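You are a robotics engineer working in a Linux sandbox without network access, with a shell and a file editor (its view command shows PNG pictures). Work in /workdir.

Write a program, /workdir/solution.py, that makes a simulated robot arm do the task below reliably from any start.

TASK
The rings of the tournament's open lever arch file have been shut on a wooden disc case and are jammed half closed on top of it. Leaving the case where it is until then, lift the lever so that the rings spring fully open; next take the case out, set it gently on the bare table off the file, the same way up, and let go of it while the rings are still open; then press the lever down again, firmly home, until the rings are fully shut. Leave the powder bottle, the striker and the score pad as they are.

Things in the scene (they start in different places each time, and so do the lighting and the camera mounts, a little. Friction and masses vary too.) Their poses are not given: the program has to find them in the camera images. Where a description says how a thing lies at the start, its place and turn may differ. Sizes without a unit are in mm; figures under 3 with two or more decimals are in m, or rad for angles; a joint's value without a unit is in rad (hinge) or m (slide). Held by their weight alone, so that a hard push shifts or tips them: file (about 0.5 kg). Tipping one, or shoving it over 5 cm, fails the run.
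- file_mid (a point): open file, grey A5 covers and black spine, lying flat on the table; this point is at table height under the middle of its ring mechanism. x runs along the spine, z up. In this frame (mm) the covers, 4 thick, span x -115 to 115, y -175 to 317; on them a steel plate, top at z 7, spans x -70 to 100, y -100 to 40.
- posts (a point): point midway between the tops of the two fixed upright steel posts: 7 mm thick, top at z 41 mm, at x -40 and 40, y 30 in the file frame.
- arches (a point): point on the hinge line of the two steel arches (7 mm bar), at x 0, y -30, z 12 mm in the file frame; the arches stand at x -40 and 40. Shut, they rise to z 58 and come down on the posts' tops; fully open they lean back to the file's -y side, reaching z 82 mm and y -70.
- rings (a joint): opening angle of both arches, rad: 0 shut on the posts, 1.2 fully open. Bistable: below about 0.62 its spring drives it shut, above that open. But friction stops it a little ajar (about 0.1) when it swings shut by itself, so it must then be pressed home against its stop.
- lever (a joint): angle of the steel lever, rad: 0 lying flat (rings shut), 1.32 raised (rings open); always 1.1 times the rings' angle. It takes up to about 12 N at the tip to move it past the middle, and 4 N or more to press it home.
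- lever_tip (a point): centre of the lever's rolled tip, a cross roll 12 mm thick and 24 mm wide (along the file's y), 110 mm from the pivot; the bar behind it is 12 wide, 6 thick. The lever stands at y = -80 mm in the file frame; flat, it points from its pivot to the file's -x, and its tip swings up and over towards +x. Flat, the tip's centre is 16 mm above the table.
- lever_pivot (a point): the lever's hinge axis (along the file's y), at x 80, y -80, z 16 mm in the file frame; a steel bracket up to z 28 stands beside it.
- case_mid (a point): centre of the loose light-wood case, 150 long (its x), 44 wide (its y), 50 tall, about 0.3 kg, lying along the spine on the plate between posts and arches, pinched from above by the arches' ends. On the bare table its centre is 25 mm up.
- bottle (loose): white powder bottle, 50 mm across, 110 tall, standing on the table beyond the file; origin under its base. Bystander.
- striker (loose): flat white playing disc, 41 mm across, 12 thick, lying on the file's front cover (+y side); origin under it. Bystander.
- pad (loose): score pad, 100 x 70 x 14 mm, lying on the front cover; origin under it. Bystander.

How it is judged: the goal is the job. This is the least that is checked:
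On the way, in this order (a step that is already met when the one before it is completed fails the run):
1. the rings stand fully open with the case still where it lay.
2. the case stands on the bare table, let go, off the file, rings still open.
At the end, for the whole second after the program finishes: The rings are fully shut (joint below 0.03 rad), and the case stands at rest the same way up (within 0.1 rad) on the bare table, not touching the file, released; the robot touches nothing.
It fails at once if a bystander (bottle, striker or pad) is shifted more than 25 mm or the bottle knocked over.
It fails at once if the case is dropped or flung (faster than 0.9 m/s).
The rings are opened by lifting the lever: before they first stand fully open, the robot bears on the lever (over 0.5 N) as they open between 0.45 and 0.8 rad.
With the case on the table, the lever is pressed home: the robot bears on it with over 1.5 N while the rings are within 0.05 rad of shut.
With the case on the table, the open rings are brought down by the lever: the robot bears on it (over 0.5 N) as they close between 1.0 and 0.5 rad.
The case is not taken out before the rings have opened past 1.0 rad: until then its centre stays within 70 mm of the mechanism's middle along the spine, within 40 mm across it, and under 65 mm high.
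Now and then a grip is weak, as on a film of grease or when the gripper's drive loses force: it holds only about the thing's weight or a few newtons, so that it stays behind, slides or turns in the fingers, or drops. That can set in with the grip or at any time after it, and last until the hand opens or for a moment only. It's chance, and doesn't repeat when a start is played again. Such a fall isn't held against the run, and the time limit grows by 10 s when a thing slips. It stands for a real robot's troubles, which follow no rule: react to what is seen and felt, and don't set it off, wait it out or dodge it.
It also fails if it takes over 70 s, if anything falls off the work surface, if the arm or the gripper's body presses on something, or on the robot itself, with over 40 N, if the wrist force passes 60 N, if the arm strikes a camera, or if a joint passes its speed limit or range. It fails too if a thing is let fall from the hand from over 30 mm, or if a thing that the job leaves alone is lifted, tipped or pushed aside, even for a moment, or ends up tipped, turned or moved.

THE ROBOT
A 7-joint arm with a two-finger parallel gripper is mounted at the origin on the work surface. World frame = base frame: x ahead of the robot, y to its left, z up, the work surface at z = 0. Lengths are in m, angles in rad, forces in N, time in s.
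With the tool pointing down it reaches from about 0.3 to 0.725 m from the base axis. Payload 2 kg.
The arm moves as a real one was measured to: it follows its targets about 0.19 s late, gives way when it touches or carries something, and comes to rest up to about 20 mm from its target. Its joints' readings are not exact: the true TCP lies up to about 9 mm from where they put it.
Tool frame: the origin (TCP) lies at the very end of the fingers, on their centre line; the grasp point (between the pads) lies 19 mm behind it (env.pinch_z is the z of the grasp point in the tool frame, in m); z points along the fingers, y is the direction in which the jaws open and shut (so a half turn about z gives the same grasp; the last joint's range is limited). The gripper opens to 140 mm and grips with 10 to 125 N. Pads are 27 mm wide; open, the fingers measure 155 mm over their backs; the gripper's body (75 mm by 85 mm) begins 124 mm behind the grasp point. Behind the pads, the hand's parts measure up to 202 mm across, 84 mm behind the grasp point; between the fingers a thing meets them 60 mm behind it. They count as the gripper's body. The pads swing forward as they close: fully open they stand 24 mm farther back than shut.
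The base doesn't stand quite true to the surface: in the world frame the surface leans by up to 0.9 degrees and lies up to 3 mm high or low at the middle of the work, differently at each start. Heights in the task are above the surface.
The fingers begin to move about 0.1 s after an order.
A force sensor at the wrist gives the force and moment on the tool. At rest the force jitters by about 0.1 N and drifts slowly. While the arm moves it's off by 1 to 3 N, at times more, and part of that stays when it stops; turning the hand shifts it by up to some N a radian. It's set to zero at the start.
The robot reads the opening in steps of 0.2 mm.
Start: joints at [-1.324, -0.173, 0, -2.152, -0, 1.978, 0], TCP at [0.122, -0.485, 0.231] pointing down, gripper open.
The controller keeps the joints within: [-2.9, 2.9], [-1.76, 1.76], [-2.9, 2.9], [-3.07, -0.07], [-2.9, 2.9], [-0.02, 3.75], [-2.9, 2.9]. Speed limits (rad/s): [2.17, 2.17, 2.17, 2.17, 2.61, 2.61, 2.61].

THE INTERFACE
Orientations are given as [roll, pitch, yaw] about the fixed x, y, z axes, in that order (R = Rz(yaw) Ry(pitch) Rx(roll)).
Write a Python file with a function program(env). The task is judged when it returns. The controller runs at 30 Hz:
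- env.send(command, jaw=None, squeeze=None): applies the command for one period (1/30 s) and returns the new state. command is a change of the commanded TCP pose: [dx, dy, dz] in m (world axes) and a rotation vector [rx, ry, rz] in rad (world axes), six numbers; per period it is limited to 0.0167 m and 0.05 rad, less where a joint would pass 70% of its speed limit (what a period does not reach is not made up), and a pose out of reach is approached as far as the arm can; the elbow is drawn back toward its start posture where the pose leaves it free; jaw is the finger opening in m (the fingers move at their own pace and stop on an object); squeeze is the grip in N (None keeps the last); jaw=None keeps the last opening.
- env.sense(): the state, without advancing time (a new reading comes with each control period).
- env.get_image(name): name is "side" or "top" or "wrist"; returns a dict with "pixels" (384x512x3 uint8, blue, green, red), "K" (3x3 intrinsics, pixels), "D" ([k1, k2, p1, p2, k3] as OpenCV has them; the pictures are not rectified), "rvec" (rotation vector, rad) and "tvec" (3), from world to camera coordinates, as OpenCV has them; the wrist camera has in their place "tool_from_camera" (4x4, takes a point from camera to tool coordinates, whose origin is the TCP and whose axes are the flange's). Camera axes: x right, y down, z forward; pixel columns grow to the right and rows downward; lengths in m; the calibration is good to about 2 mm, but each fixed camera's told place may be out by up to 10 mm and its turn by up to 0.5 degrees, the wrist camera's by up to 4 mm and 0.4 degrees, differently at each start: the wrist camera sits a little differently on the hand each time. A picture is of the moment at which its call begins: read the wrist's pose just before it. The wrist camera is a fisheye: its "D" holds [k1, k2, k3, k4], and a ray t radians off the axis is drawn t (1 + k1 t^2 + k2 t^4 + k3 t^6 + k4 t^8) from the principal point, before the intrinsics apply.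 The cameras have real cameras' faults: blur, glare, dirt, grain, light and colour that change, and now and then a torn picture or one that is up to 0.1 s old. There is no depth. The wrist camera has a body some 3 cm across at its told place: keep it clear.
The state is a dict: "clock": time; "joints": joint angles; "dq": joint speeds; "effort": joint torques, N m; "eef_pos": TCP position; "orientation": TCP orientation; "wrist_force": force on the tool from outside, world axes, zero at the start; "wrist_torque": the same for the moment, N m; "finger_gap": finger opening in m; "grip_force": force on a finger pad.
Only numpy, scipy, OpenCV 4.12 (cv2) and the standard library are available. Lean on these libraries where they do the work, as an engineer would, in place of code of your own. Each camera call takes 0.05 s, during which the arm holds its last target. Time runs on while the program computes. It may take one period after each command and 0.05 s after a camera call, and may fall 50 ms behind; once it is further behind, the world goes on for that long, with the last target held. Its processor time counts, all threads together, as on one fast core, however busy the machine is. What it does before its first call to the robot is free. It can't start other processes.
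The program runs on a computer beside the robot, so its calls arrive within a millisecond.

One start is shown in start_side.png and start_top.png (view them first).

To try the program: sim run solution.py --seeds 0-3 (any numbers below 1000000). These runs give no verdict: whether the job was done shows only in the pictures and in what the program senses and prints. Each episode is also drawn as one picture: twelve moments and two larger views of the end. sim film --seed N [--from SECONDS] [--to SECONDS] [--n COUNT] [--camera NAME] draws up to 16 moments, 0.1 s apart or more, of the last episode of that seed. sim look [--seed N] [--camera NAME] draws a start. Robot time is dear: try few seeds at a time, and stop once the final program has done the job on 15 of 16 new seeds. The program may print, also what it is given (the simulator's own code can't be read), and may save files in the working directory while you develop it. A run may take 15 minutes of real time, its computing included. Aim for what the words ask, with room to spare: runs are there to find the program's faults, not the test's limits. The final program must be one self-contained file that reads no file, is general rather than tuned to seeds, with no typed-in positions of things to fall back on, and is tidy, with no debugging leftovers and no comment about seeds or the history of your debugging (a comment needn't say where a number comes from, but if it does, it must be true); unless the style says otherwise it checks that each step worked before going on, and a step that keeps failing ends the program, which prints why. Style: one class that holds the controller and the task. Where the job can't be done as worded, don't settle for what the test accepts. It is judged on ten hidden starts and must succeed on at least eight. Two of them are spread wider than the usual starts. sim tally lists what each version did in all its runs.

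View /workdir/start_side.png

View /workdir/start_top.png

```bash
cd /workdir; ls -la; sim --help; sim run --help; sim look --help; sim film --help; nproc; python3 -V
```

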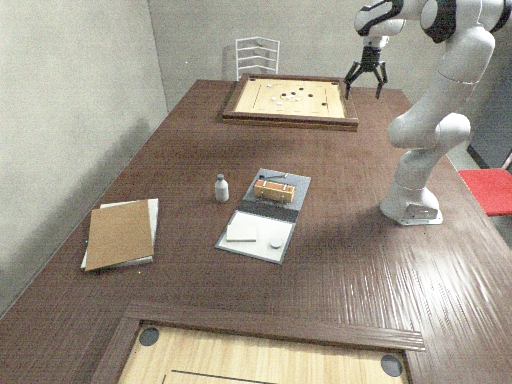

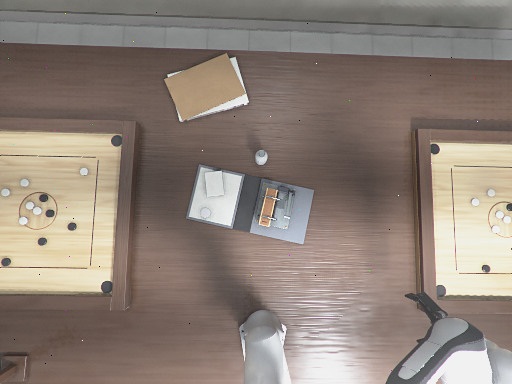

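```text
total 660
drwxr-xr-x  3 agent agent   4096 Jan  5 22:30 .
drwxr-xr-x 23 root  root    4096 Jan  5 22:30 ..
drwxr-xr-x  2 agent agent   4096 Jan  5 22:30 pics
-rw-r--r--  1 agent agent 402609 Jan  1  1970 start_side.png
-rw-r--r--  1 agent agent 256732 Jan  1  1970 start_top.png
usage: sim [-h] {run,look,film,tally} ...

positional arguments:
  {run,look,film,tally}

options:
  -h, --help            show this help message and exit
usage: sim run [-h] [--seeds SEEDS] [--film] program

positional arguments:
  program

options:
  -h, --help     show this help message and exit
  --seeds SEEDS
  --film
usage: sim look [-h] [--seed SEED] [--camera CAMERA]

options:
  -h, --help       show this help message and exit
  --seed SEED
  --camera CAMERA
usage: sim film [-h] [--seed SEED] [--from START] [--to STOP] [--n N]
                [--camera CAMERA]

options:
  -h, --help       show this help message and exit
  --seed SEED
  --from START
  --to STOP
  --n N
  --camera CAMERA
4
Python 3.13.15
```

```bash
cd /workdir; for s in 0 1 2; do sim look --seed $s; done; sim look --seed 0 --camera wrist; ls pics; sim tally; python3 -c "import cv2,scipy,numpy;print(cv2.__version__,scipy.__version__,numpy.__version__)"; python3 -c "import matplotlib"; pip list 2>/dev/null
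```

```text
picture: /workdir/pics/look_1.png
picture: /workdir/pics/look_2.png
picture: /workdir/pics/look_3.png
picture: /workdir/pics/look_4.png
look_1.png
look_2.png
look_3.png
look_4.png
no runs yet
4.12.0 1.16.1 2.3.5
Traceback (most recent call last):
  File "<string>", line 1, in <module>
    import matplotlib
ModuleNotFoundError: No module named 'matplotlib'
```

View /workdir/pics/look_1.png

View /workdir/pics/look_2.png

View /workdir/pics/look_3.png

View /workdir/pics/look_4.png

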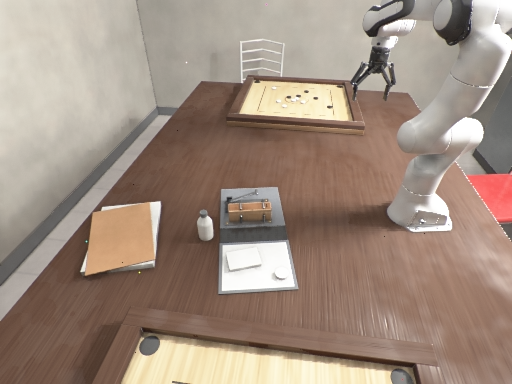

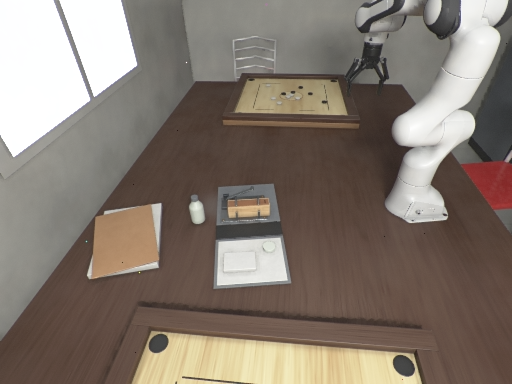

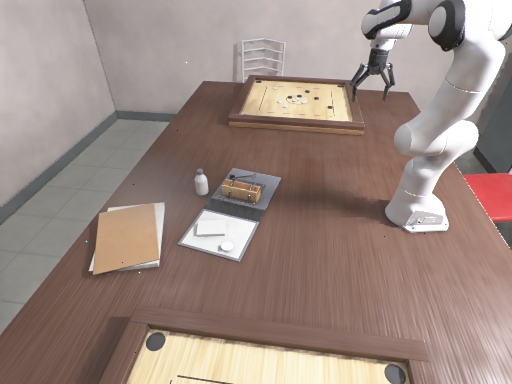

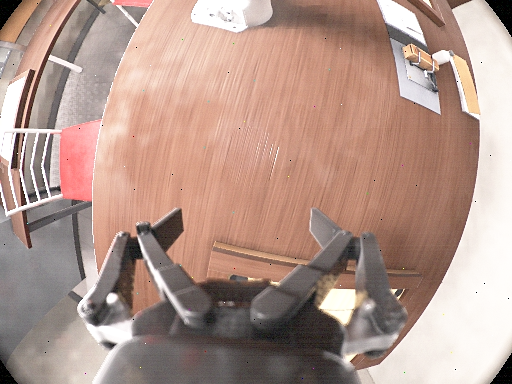

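```bash
cd /workdir; mkdir -p dev/top; for s in $(seq 0 39); do p=$(sim look --seed $s --camera top | cut -d' ' -f2); cp $p dev/top/$s.png; done
cat > dev/m.py <<'E'
import cv2,numpy as np
ims=[cv2.imread(f'dev/top/{s}.png')[100:320,140:400] for s in range(40)]
cv2.imwrite('dev/m.png',np.vstack([np.hstack(ims[i*7:i*7+7]) for i in range(5)]))
E
python3 dev/m.py
```

View /workdir/dev/m.png

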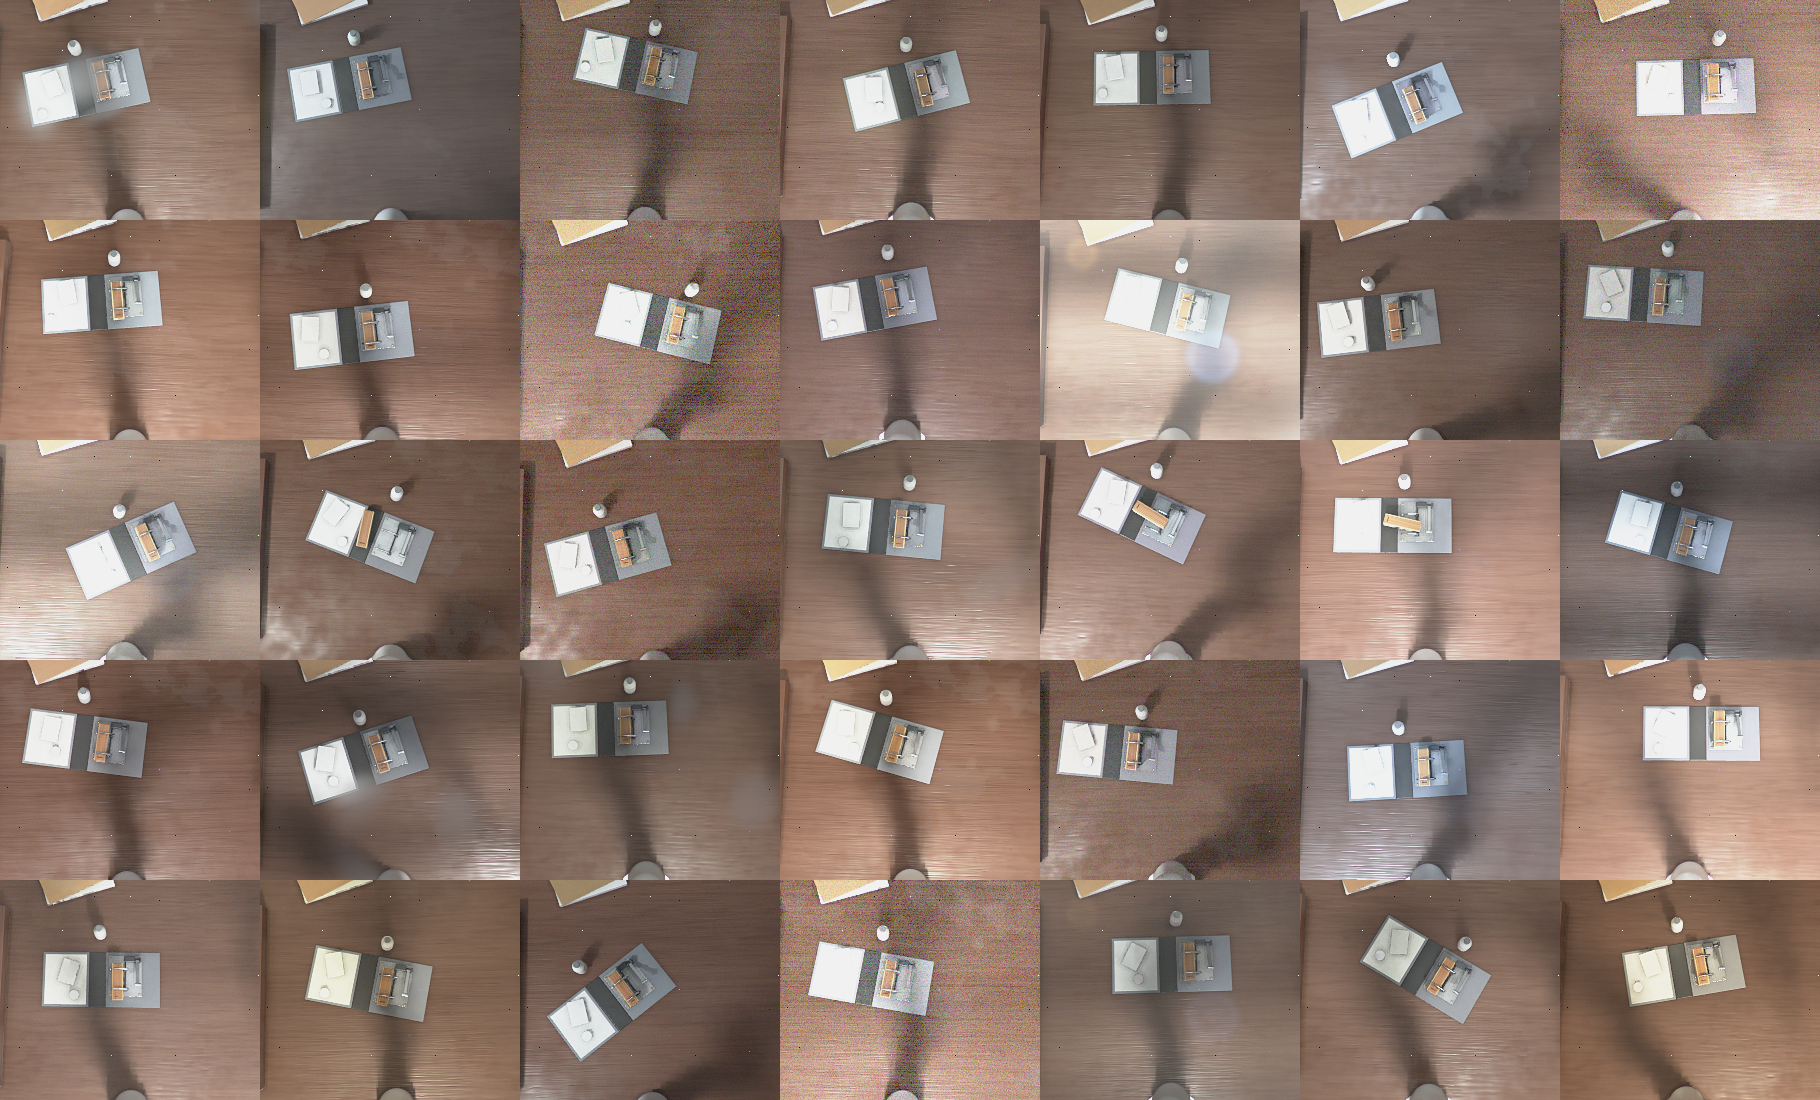

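```bash
cd /workdir; for s in 15 18 19 16; do p=$(sim look --seed $s --camera side | cut -d' ' -f2); cp $p dev/side$s.png; done
cat > dev/m.py <<'E'
import cv2,numpy as np
a=[cv2.resize(cv2.imread(f'dev/top/{s}.png')[120:260,170:330],None,fx=3,fy=3,interpolation=cv2.INTER_CUBIC) for s in (15,18,19,16)]
b=[cv2.resize(cv2.imread(f'dev/side{s}.png')[150:290,170:330],None,fx=3,fy=3,interpolation=cv2.INTER_CUBIC) for s in (15,18,19,16)]
cv2.imwrite('dev/m.png',np.vstack([np.hstack(a),np.hstack(b)]))
E
python3 dev/m.py
```

View /workdir/dev/m.png

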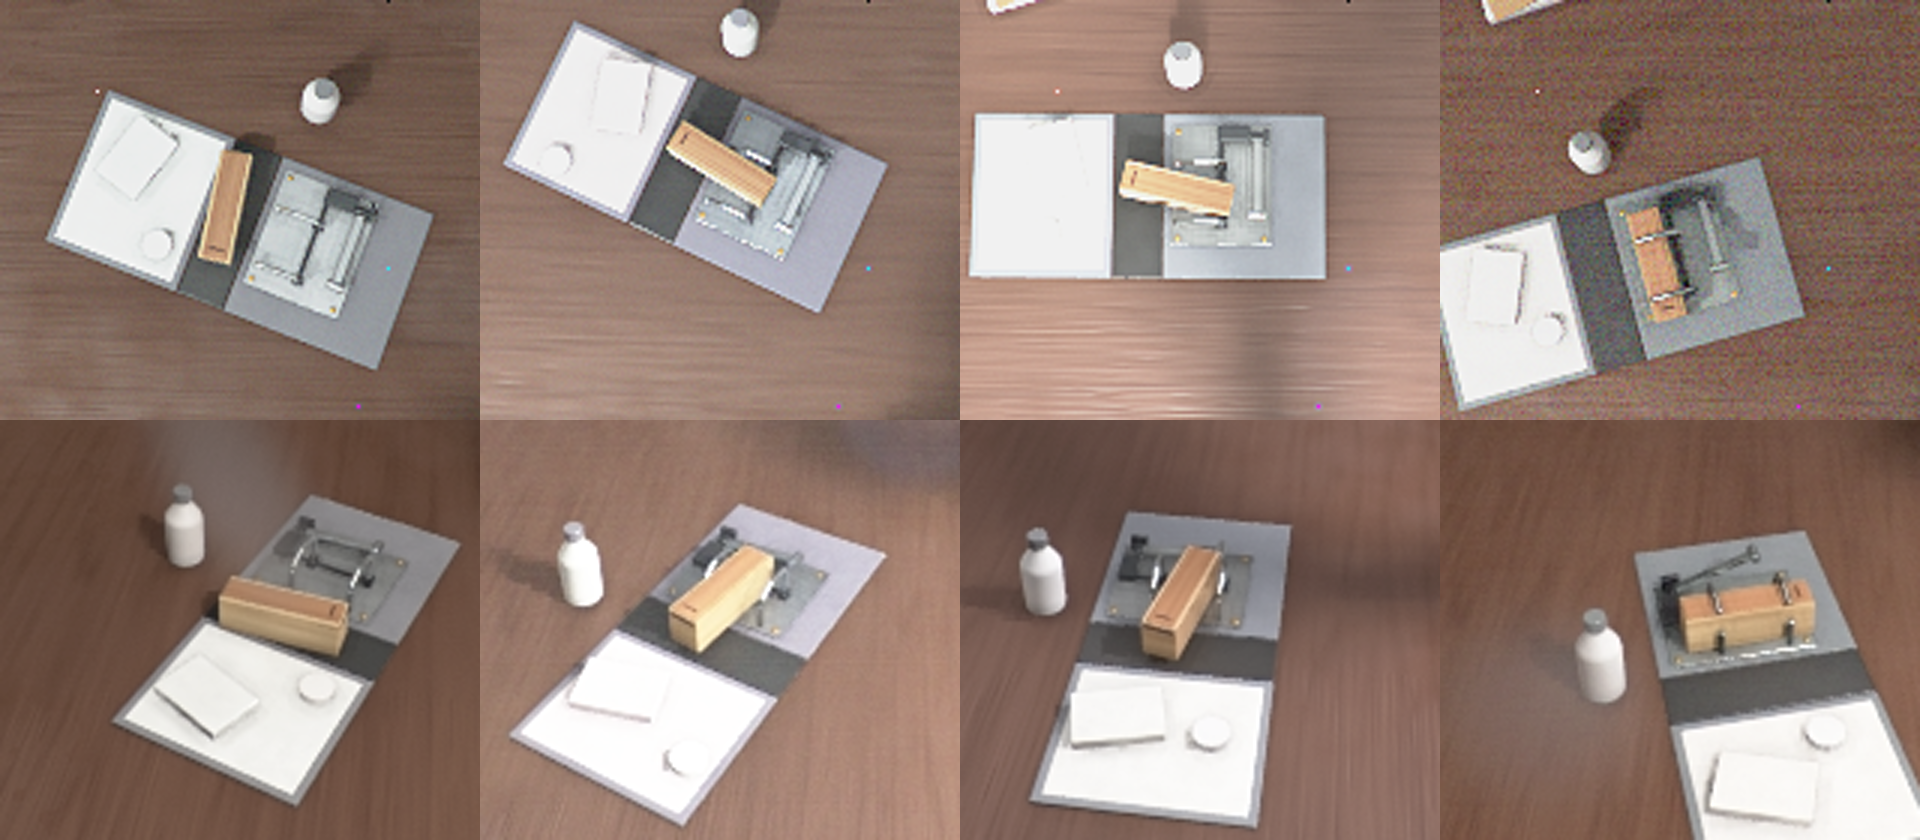

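```bash
cd /workdir; cat > dev/explore.py <<'E'
import numpy as np, pickle, time
from scipy.spatial.transform import Rotation as Ro
def program(env):
    log=[];shots=[]
    s=env.sense(); print(s, env.pinch_z)
    cmd=np.array(s['eef_pos']); R=Ro.from_euler('xyz',s['orientation'])
    def shot(n):
        st=env.sense(); im=env.get_image(n); shots.append((n,st,im)); return im
    for n in('top','side','wrist'):
        im=shot(n); print(n,{k:v for k,v in im.items() if k!='pixels'})
    R0=R
    def go(p,yaw,T,jaw=None,hold=1.0):
        nonlocal cmd,R
        n=int(T*30); p0=cmd.copy(); Rt=Ro.from_euler('z',yaw+1.324)*R0; rv=(Rt*R.inv()).as_rotvec(); u0=0
        for i in range(n+int(hold*30)):
            t=min(1,(i+1)/n); u=t*t*(3-2*t)
            d=(np.array(p)-p0)*(u-u0); r=rv*(u-u0); u0=u
            s=env.send(np.r_[d,r],jaw=jaw); cmd=cmd+d; R=Ro.from_rotvec(r)*R
            log.append((cmd.copy(),R.as_rotvec(),s))
        print(np.round(cmd,4),np.round(s['eef_pos']-cmd,4),np.round((Ro.from_euler('xyz',s['orientation'])*R.inv()).as_rotvec(),4),np.round(s['wrist_force'],2),s['finger_gap'])
        shot('wrist')
    go([.4,-.3,.3],-.6,1.5,hold=0)
    go([.55,.05,.25],0,2)
    shot('top');shot('side')
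    go([.6,.05,.17],0,1)
    go([.55,.0,.14],0.2,1,jaw=.08)
    go([.55,.0,.11],0.2,1,jaw=.05)
    shot('side')
    go([.55,.0,.11],0.2,.3,jaw=.024)
    go([.55,.0,.11],0.2,.3,jaw=0)
    shot('side')
    for d in ([.005,0,0],[.01,0,0],[0,0,0],[0,.005,0],[0,.01,0],[0,0,0],[0,0,.005],[0,0,.01],[0,0,0]):
        go(np.array([.55,0,.11])+d,.2,.2,hold=.7)
    pickle.dump((log,shots),open('dev/explore.pkl','wb'))
E
sim run dev/explore.py --seeds 0; ls dev
```

```text
seed 0: ran (23.65 s)
  peaks (forces smoothed over 0.04 s; joint_speed as a share of its limit): {'wrist_N': 1.62, 'joint_speed': 0.19}
  printed:
    {'clock': 0.0, 'joints': array([-1.32400744e+00, -1.67929786e-01,  1.43993675e-05, -2.15181620e+00,
           -1.40658569e-07,  1.97847514e+00,  1.39550539e-05]), 'dq': array([-6.57568878e-04, -6.40535703e-05, -5.99950410e-04, -2.71268399e-05,
            2.90897662e-04,  9.83184033e-04,  1.36919116e-04]), 'effort': array([-5.85169014e-02, -2.62909578e+01, -2.17488525e-01,  2.44224305e+01,
            6.54668700e-01,  2.69135484e+00,  1.07769683e-02]), 'eef_pos': array([ 0.12201584, -0.48430764,  0.22841392]), 'orientation': array([ 3.14159004,  0.00541127, -1.32400716]), 'wrist_force': array([0., 0., 0.]), 'wrist_torque': array([-0.00323992, -0.0020957 , -0.00487336]), 'grip_force': 0.0, 'finger_gap': 0.14008} -0.0188
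    top {'K': array([[292.944,   0.   , 257.092],
           [  0.   , 292.984, 187.996],
           [  0.   ,   0.   ,   1.   ]]), 'D': array([-0.03299,  0.0374 ,  0.00034, -0.00014, -0.01302]), 'rvec': array([ 2.14872276, -2.17153297,  0.11606422]), 'tvec': array([0.04278652, 0.55255925, 1.14732238])}
    side {'K': array([[314.16 ,   0.   , 259.564],
           [  0.   , 313.648, 193.812],
           [  0.   ,   0.   ,   1.   ]]), 'D': array([-5.397e-02,  6.045e-02, -7.000e-05,  4.300e-04, -1.970e-02]), 'rvec': array([ 0.19198758, -2.79236011,  1.3384594 ]), 'tvec': array([0.54656845, 0.07506865, 1.16405502])}
    wrist {'K': array([[198.8   ,   0.    , 252.8984],
           [  0.    , 198.8064, 193.9704],
           [  0.    ,   0.    ,   1.    ]]), 'D': array([-0.02451, -0.00063,  0.00284, -0.00151]), 'tool_from_camera': array([[ 9.24582254e-04,  9.79596906e-01,  2.00970265e-01,
            -6.70016519e-02],
           [-9.99999551e-01,  8.64291898e-04,  3.87739800e-04,
            -9.49879315e-03],
           [ 2.06131736e-04, -2.00970533e-01,  9.79597265e-01,
            -2.24386627e-01],
           [ 0.00000000e+00,  0.00000000e+00,  0.00000000e+00,
             1.00000000e+00]])}
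    [ 0.4 -0.3  0.3] [-0.0133 -0.0087 -0.0061] [-0.0287 -0.0116 -0.0587] [0.42 1.55 1.75] 0.14008
    [0.55 0.05 0.25] [-0.0072  0.0021 -0.0026] [0.0168 0.0041 0.0142] [-1.08 -0.4  -0.03] 0.14008
    [0.6  0.05 0.17] [-0.0066  0.0005 -0.0035] [0.0109 0.0065 0.015 ] [-0.82 -0.36  0.12] 0.14008
    [0.55 0.   0.14] [ 0.0027 -0.0012 -0.0045] [-0.0071  0.0148 -0.0174] [-0.98 -0.61 -0.06] 0.08007
    [ 0.55 -0.    0.11] [-0.0023 -0.0022  0.0004] [-0.0078  0.009  -0.0175] [-0.87 -0.54  0.09] 0.049980000000000004
    [0.55 0.   0.11] [-0.0023 -0.0024  0.0004] [-0.0086  0.009  -0.0175] [-0.87 -0.48  0.05] 0.02397
    [ 0.55 -0.    0.11] [-0.0023 -0.0025  0.0004] [-0.0092  0.009  -0.0173] [-0.94 -0.49  0.1 ] 0.0
    [0.555 0.    0.11 ] [-0.0065 -0.0025 -0.0004] [-0.0094  0.0074 -0.0173] [-0.99 -0.6   0.17] 0.0
    [ 0.56 -0.    0.11] [-0.0084 -0.0026 -0.0013] [-0.0094  0.0063 -0.0172] [-0.95 -0.78  0.01] 0.0
    [0.55 0.   0.11] [ 0.001  -0.0026 -0.0018] [-0.0096  0.0074 -0.0171] [-1.05 -0.62  0.16] 0.0
    [0.55  0.005 0.11 ] [ 0.001  -0.0029 -0.0018] [-0.0096  0.0074 -0.0086] [-0.97 -0.59 -0.05] 0.0
    [0.55 0.01 0.11] [ 0.0009 -0.0036 -0.0018] [-0.0096  0.0073 -0.0007] [-0.93 -0.7   0.1 ] 0.0
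    [ 0.55 -0.    0.11] [ 0.001  -0.002  -0.0018] [-0.0112  0.0074 -0.015 ] [-1.07 -0.38  0.03] 0.0
    [ 0.55  -0.     0.115] [ 0.001  -0.002  -0.0068] [-0.0112  0.0074 -0.0149] [-0.98 -0.5   0.03] 0.0
    [ 0.55 -0.    0.12] [ 0.0029 -0.002  -0.007 ] [-0.0111 -0.0013 -0.015 ] [-1.04 -0.49 -0.03] 0.0
    [0.55 0.   0.11] [-0.0007 -0.002   0.0001] [-0.0112  0.0054 -0.0149] [-0.98 -0.4   0.07] 0.0
seed 0 drawn, picture: /workdir/pics/film_1_0.png
1 run
explore.pkl
explore.py
m.png
m.py
side15.png
side16.png
side18.png
side19.png
top
```

```bash
cd /workdir; cat > dev/m.py <<'E'
import cv2,numpy as np,pickle
log,shots=pickle.load(open('dev/explore.pkl','rb'))
w=[s[2]['pixels'] for s in shots if s[0]=='wrist']
r=lambda a:cv2.resize(a[20:300,100:420],None,fx=2,fy=2,interpolation=cv2.INTER_CUBIC)
cv2.imwrite('dev/m.png',np.vstack([np.hstack([r(a) for a in w[2:5]]),np.hstack([r(a) for a in w[5:8]])]))
w=[s[2]['pixels'] for s in shots if s[0]=='side']
cv2.imwrite('dev/m2.png',np.hstack([cv2.resize(a[80:260,180:330],None,fx=5,fy=5,interpolation=cv2.INTER_CUBIC) for a in w[2:4]]))
E
python3 dev/m.py
```

View /workdir/dev/m.png

View /workdir/dev/m2.png

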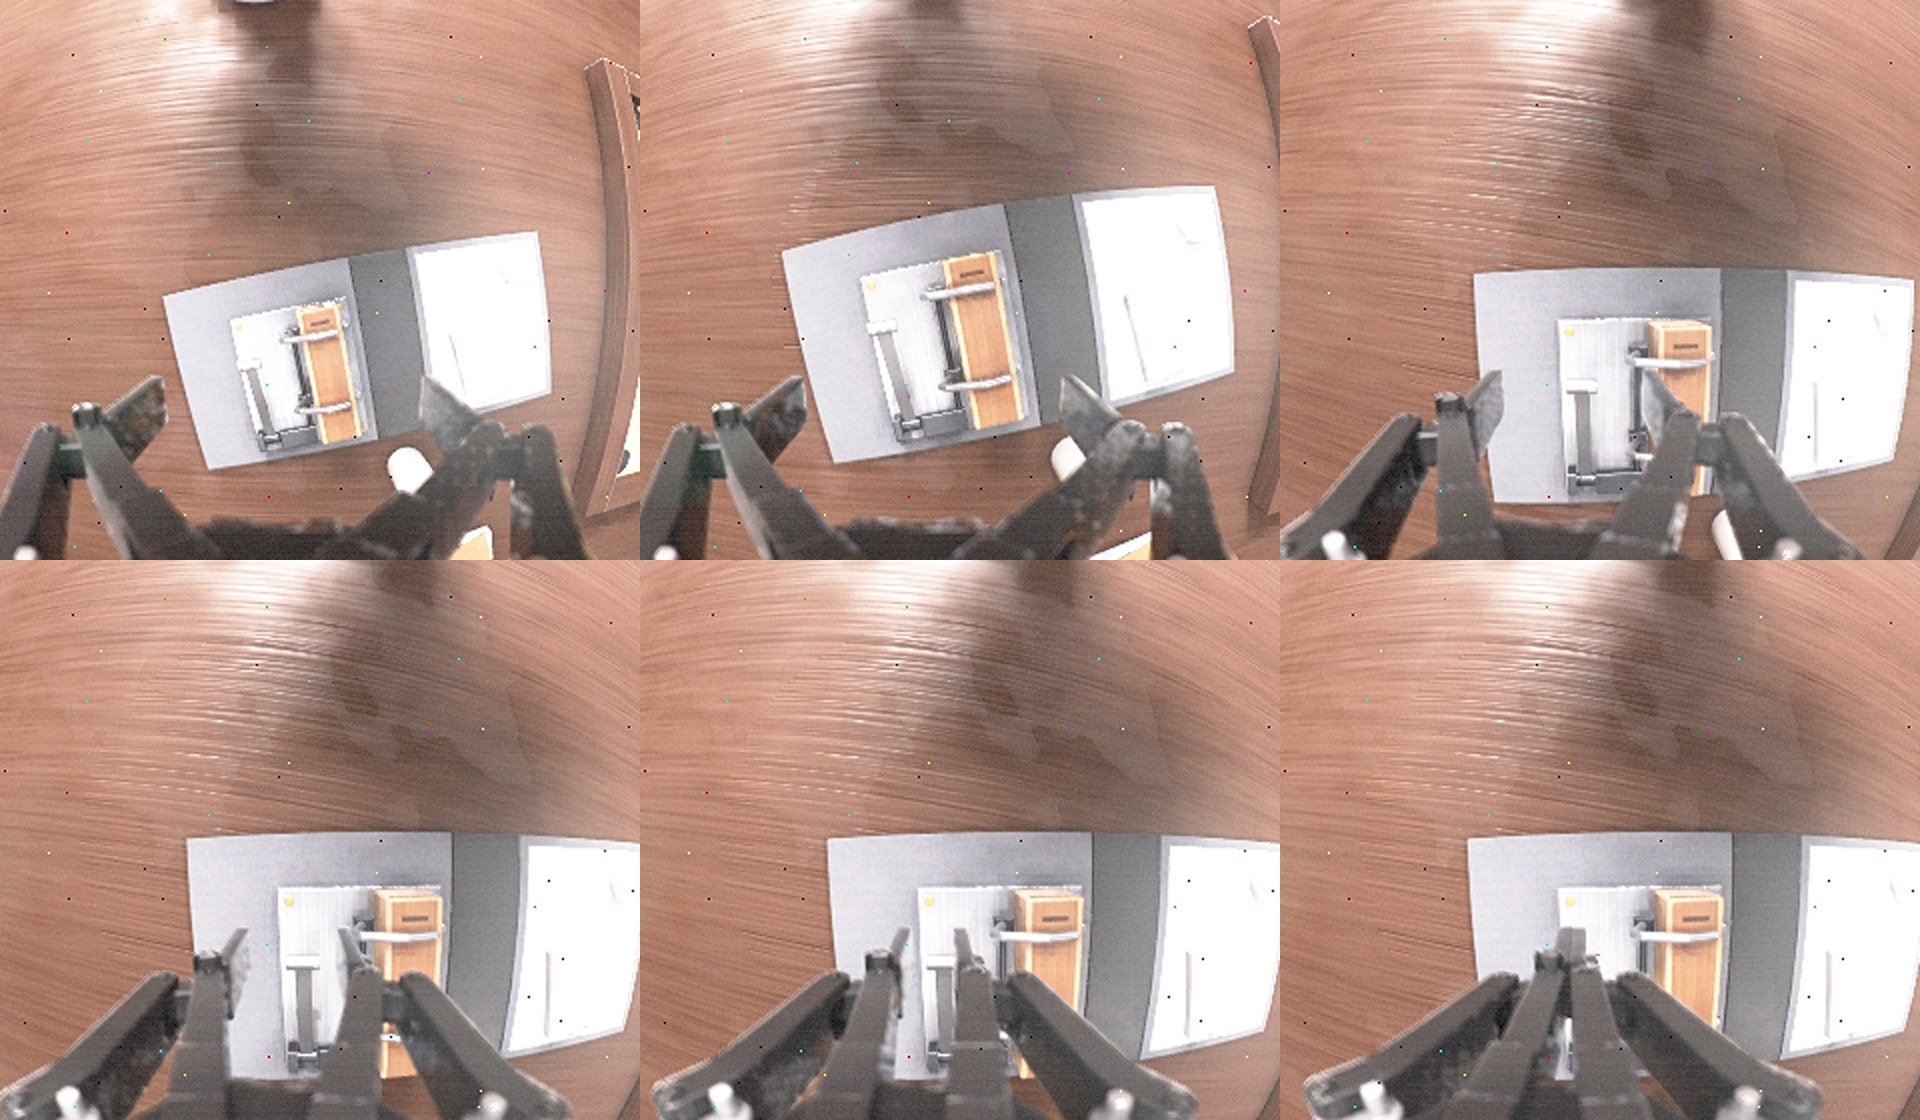

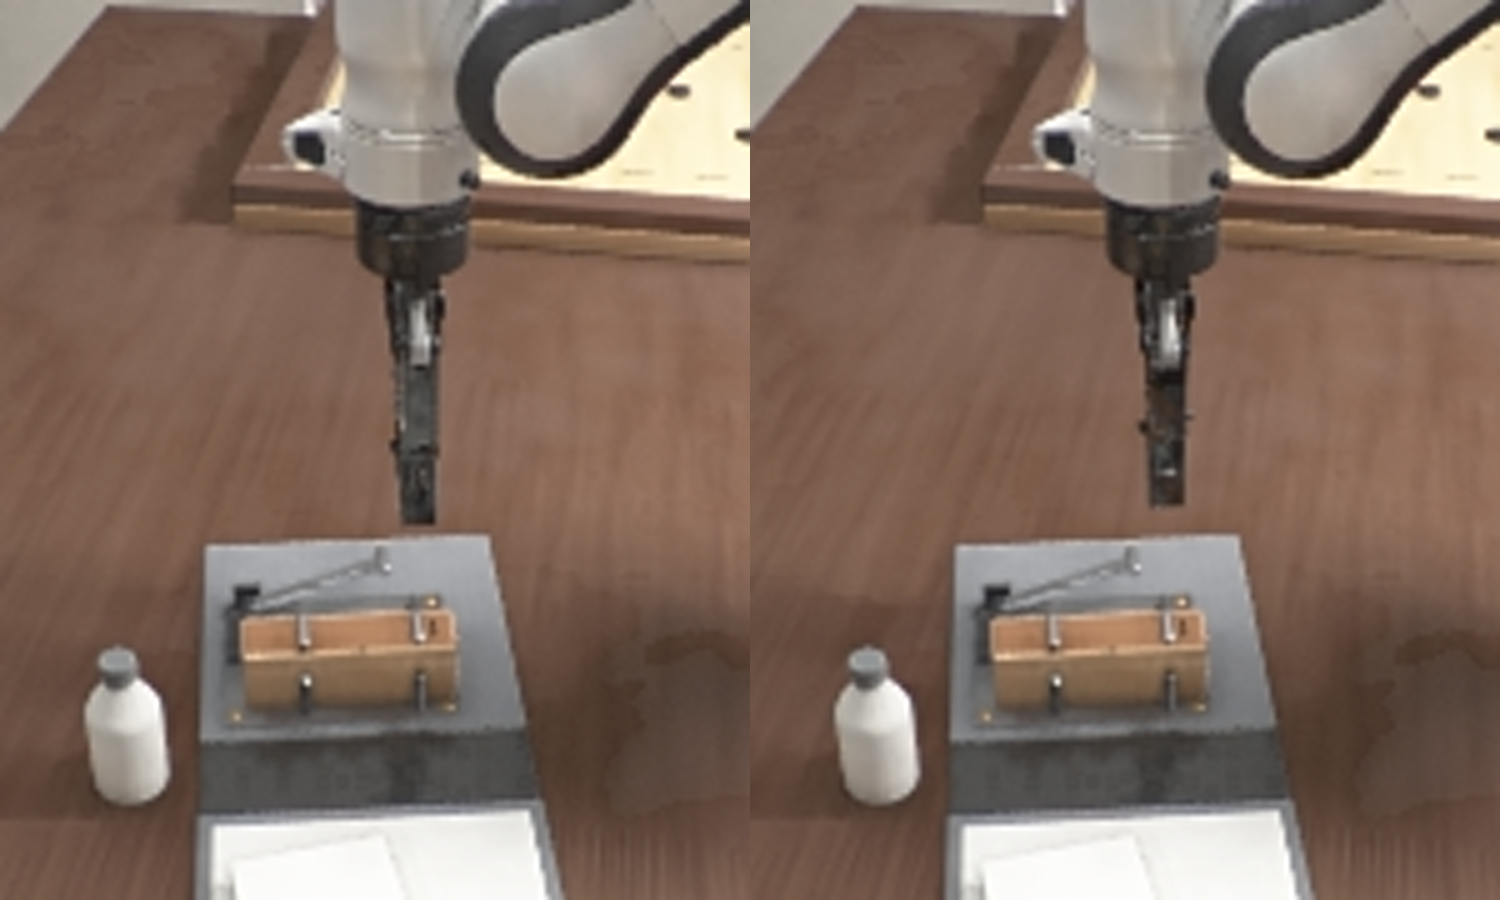

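```bash
cd /workdir; for s in $(seq 40 139); do p=$(sim look --seed $s --camera top | cut -d' ' -f2); mv $p dev/top/$s.png; done
cat > dev/top.py <<'E'
import cv2,numpy as np,pickle,time
log,shots=pickle.load(open('dev/explore.pkl','rb'))
c=shots[0][2]
def proj(P): return cv2.projectPoints(P.reshape(-1,3),c['rvec'],c['tvec'],c['K'],c['D'])[0].reshape(P.shape[:-1]+(2,)).astype('f')
res=.006
X,Y=np.meshgrid(np.arange(.05,1.0,res),np.arange(-.6,.7,res),indexing='ij')
m=proj(np.dstack([X,Y,0*X]))
out=[];ps=[]
for s in range(140):
    im=cv2.imread(f'dev/top/{s}.png'); t=time.process_time()
    o=cv2.remap(cv2.GaussianBlur(im,(0,0),.8),m,None,1); lab=cv2.cvtColor(o,cv2.COLOR_BGR2Lab).astype('f')
    best=(-9,)
    n=50;u,v=np.meshgrid(*[np.arange(-n,n+1)*res]*2,indexing='ij')
    for a in np.radians(np.arange(-180,180,5)):
        x=np.cos(a)*u+np.sin(a)*v; y=-np.sin(a)*u+np.cos(a)*v+.071
        ins=(abs(x)<.115)&(y>-.175)&(y<.317)
        L=ins*np.select([y<.05,y<.125],[.35,-.4],1)
        sc=cv2.matchTemplate(lab[...,0],L.astype('f'),cv2.TM_CCOEFF_NORMED)+cv2.matchTemplate(lab[...,1],-ins.astype('f'),cv2.TM_CCOEFF_NORMED)
        i,j=np.unravel_index(sc.argmax(),sc.shape)
        if sc[i,j]>best[0]: best=(sc[i,j],X[i+n,0]+np.sin(a)*.071,Y[0,j+n]-np.cos(a)*.071,a)
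    ps.append(best)
    _,x0,y0,a=best
    u,v=np.meshgrid(np.arange(.22,-.14,-.003),np.arange(.2,-.19,-.003),indexing='ij')
    o=cv2.remap(im,proj(np.dstack([x0+np.cos(a)*u-np.sin(a)*v,y0+np.sin(a)*u+np.cos(a)*v,0*u])),None,1)
    cv2.putText(o,str(s),(90,15),0,.5,(0,255,0));out.append(o)
print(time.process_time()-t)
ps=np.array(ps);print(np.percentile(ps,[0,2,10,50,90,98,100],axis=0).round(3))
print(np.sort(np.hypot(ps[:,1]-.14*np.cos(ps[:,3]),ps[:,2]-.14*np.sin(ps[:,3])))[:20].round(3))
cv2.imwrite('dev/m.png',np.vstack([np.hstack(out[i*14:i*14+14]) for i in range(10)]))
E
python3 dev/top.py
python3 - <<'E'
import pickle,numpy as np
log,shots=pickle.load(open('/workdir/dev/explore.pkl','rb'))
for c,r,s in log[-27:-5]+log[130:190:3]: print(round(s['clock'],2),(c*1e3).round(1),(s['eef_pos']*1e3).round(1),s['wrist_force'].round(2))
E
```

View /workdir/dev/m.png

```text
0.21414554500000094
[[ 1.424  0.446 -0.167 -0.785]
 [ 1.481  0.461 -0.143 -0.611]
 [ 1.546  0.476 -0.107 -0.436]
 [ 1.663  0.548  0.014  0.   ]
 [ 1.737  0.621  0.103  0.436]
 [ 1.768  0.638  0.138  0.698]
 [ 1.796  0.644  0.169  0.785]]
[0.318 0.319 0.324 0.332 0.333 0.334 0.334 0.336 0.337 0.338 0.339 0.34
 0.343 0.347 0.35  0.35  0.351 0.356 0.358 0.36 ]
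21.43 [550.   -0.  119.3] [552.9  -2.  113. ] [-1.05 -0.45 -0.03]
21.47 [550.   -0.  117.4] [552.9  -2.  113. ] [-1.07 -0.49 -0.05]
21.5 [550.  -0. 115.] [552.9  -2.  113.1] [-1.07 -0.41 -0.12]
21.53 [550.   -0.  112.6] [552.9  -2.  113.1] [-1.05 -0.33  0.03]
21.57 [550.   -0.  110.7] [552.9  -2.  113.1] [-0.94 -0.34 -0.1 ]
21.6 [550.   0. 110.] [552.9  -2.  113. ] [-0.8 -0.4  0.2]
21.63 [550.   0. 110.] [552.7  -2.  112.9] [-0.72 -0.33  0.19]
21.67 [550.   0. 110.] [552.4  -2.  112.6] [-0.85 -0.03 -0.08]
21.7 [550.   0. 110.] [551.9  -2.  112.2] [-1.21 -0.68  0.13]
21.73 [550.   0. 110.] [551.3  -2.  111.7] [-0.86 -0.29  0.07]
21.77 [550.   0. 110.] [550.8  -2.  111.3] [-0.78  0.2   0.38]
21.8 [550.   0. 110.] [550.3  -2.  110.9] [-0.96 -0.23  0.07]
21.83 [550.   0. 110.] [549.9  -2.  110.6] [-0.42 -0.22  0.08]
21.87 [550.   0. 110.] [549.7  -2.  110.4] [-0.81 -0.44  0.44]
21.9 [550.   0. 110.] [549.5  -2.  110.2] [-1.06 -0.48  0.16]
21.93 [550.   0. 110.] [549.4  -2.  110.1] [-0.91 -0.47  0.44]
21.97 [550.   0. 110.] [549.4  -2.  110.1] [-1.01 -0.45  0.18]
22.0 [550.   0. 110.] [549.4  -2.  110.1] [-1.   -0.42  0.2 ]
22.03 [550.   0. 110.] [549.3  -2.  110.1] [-0.9  -0.46  0.22]
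22.07 [550.   0. 110.] [549.3  -2.  110.1] [-0.88 -0.5   0.18]
22.1 [550.   0. 110.] [549.3  -2.  110.1] [-0.99 -0.49  0.27]
22.13 [550.   0. 110.] [549.3  -2.  110.1] [-0.95 -0.5   0.14]
4.57 [550.  50. 250.] [542.8  52.1 247.3] [-0.9  -0.37 -0.12]
4.67 [550.  50. 250.] [542.8  52.1 247.4] [-0.99 -0.54 -0.19]
4.92 [550.6  50.  249. ] [542.8  52.1 247.3] [-0.89 -0.35 -0.05]
5.02 [553.7  50.  244.1] [542.8  52.1 247.2] [-0.93 -0.56  0.02]
5.12 [558.8  50.  236. ] [543.3  51.9 246. ] [-1.9  -0.39  0.12]
5.22 [565.2  50.  225.6] [546.   51.6 242.3] [-0.51 -1.3   0.77]
5.32 [572.5  50.  214. ] [550.6  51.3 234.9] [-0.74 -0.63 -0.56]
5.42 [580.  50. 202.] [556.5  51.1 224.3] [-1.65  0.41 -0.97]
5.52 [587.   50.  190.7] [563.2  50.9 211.8] [-2.21 -1.47  1.68]
5.62 [593.1  50.  181. ] [570.2  50.9 199. ] [-1.49  0.29  0.2 ]
5.72 [597.6  50.  173.9] [577.   51.  186.9] [-0.46 -2.1   0.91]
5.82 [599.8  50.  170.3] [582.9  51.1 176.7] [-0.59 -1.32  0.04]
5.92 [600.  50. 170.] [587.3  51.4 169.3] [-0.2  -0.85  0.14]
6.02 [600.  50. 170.] [589.8  51.7 165.5] [-0.7  -0.17 -0.31]
6.12 [600.  50. 170.] [591.1  51.7 164.9] [-0.99 -0.19 -0.35]
6.22 [600.  50. 170.] [592.2  51.7 165.9] [-1.12 -1.18  0.32]
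6.32 [600.  50. 170.] [593.   51.7 166.6] [-1.28 -0.63  0.21]
6.42 [600.  50. 170.] [593.4  51.6 166.8] [-1.15 -0.27 -0.18]
6.52 [600.  50. 170.] [593.4  51.3 166.7] [-1.29 -0.6  -0.09]
6.62 [600.  50. 170.] [593.4  51.1 166.6] [-1.06 -0.25 -0.01]
```

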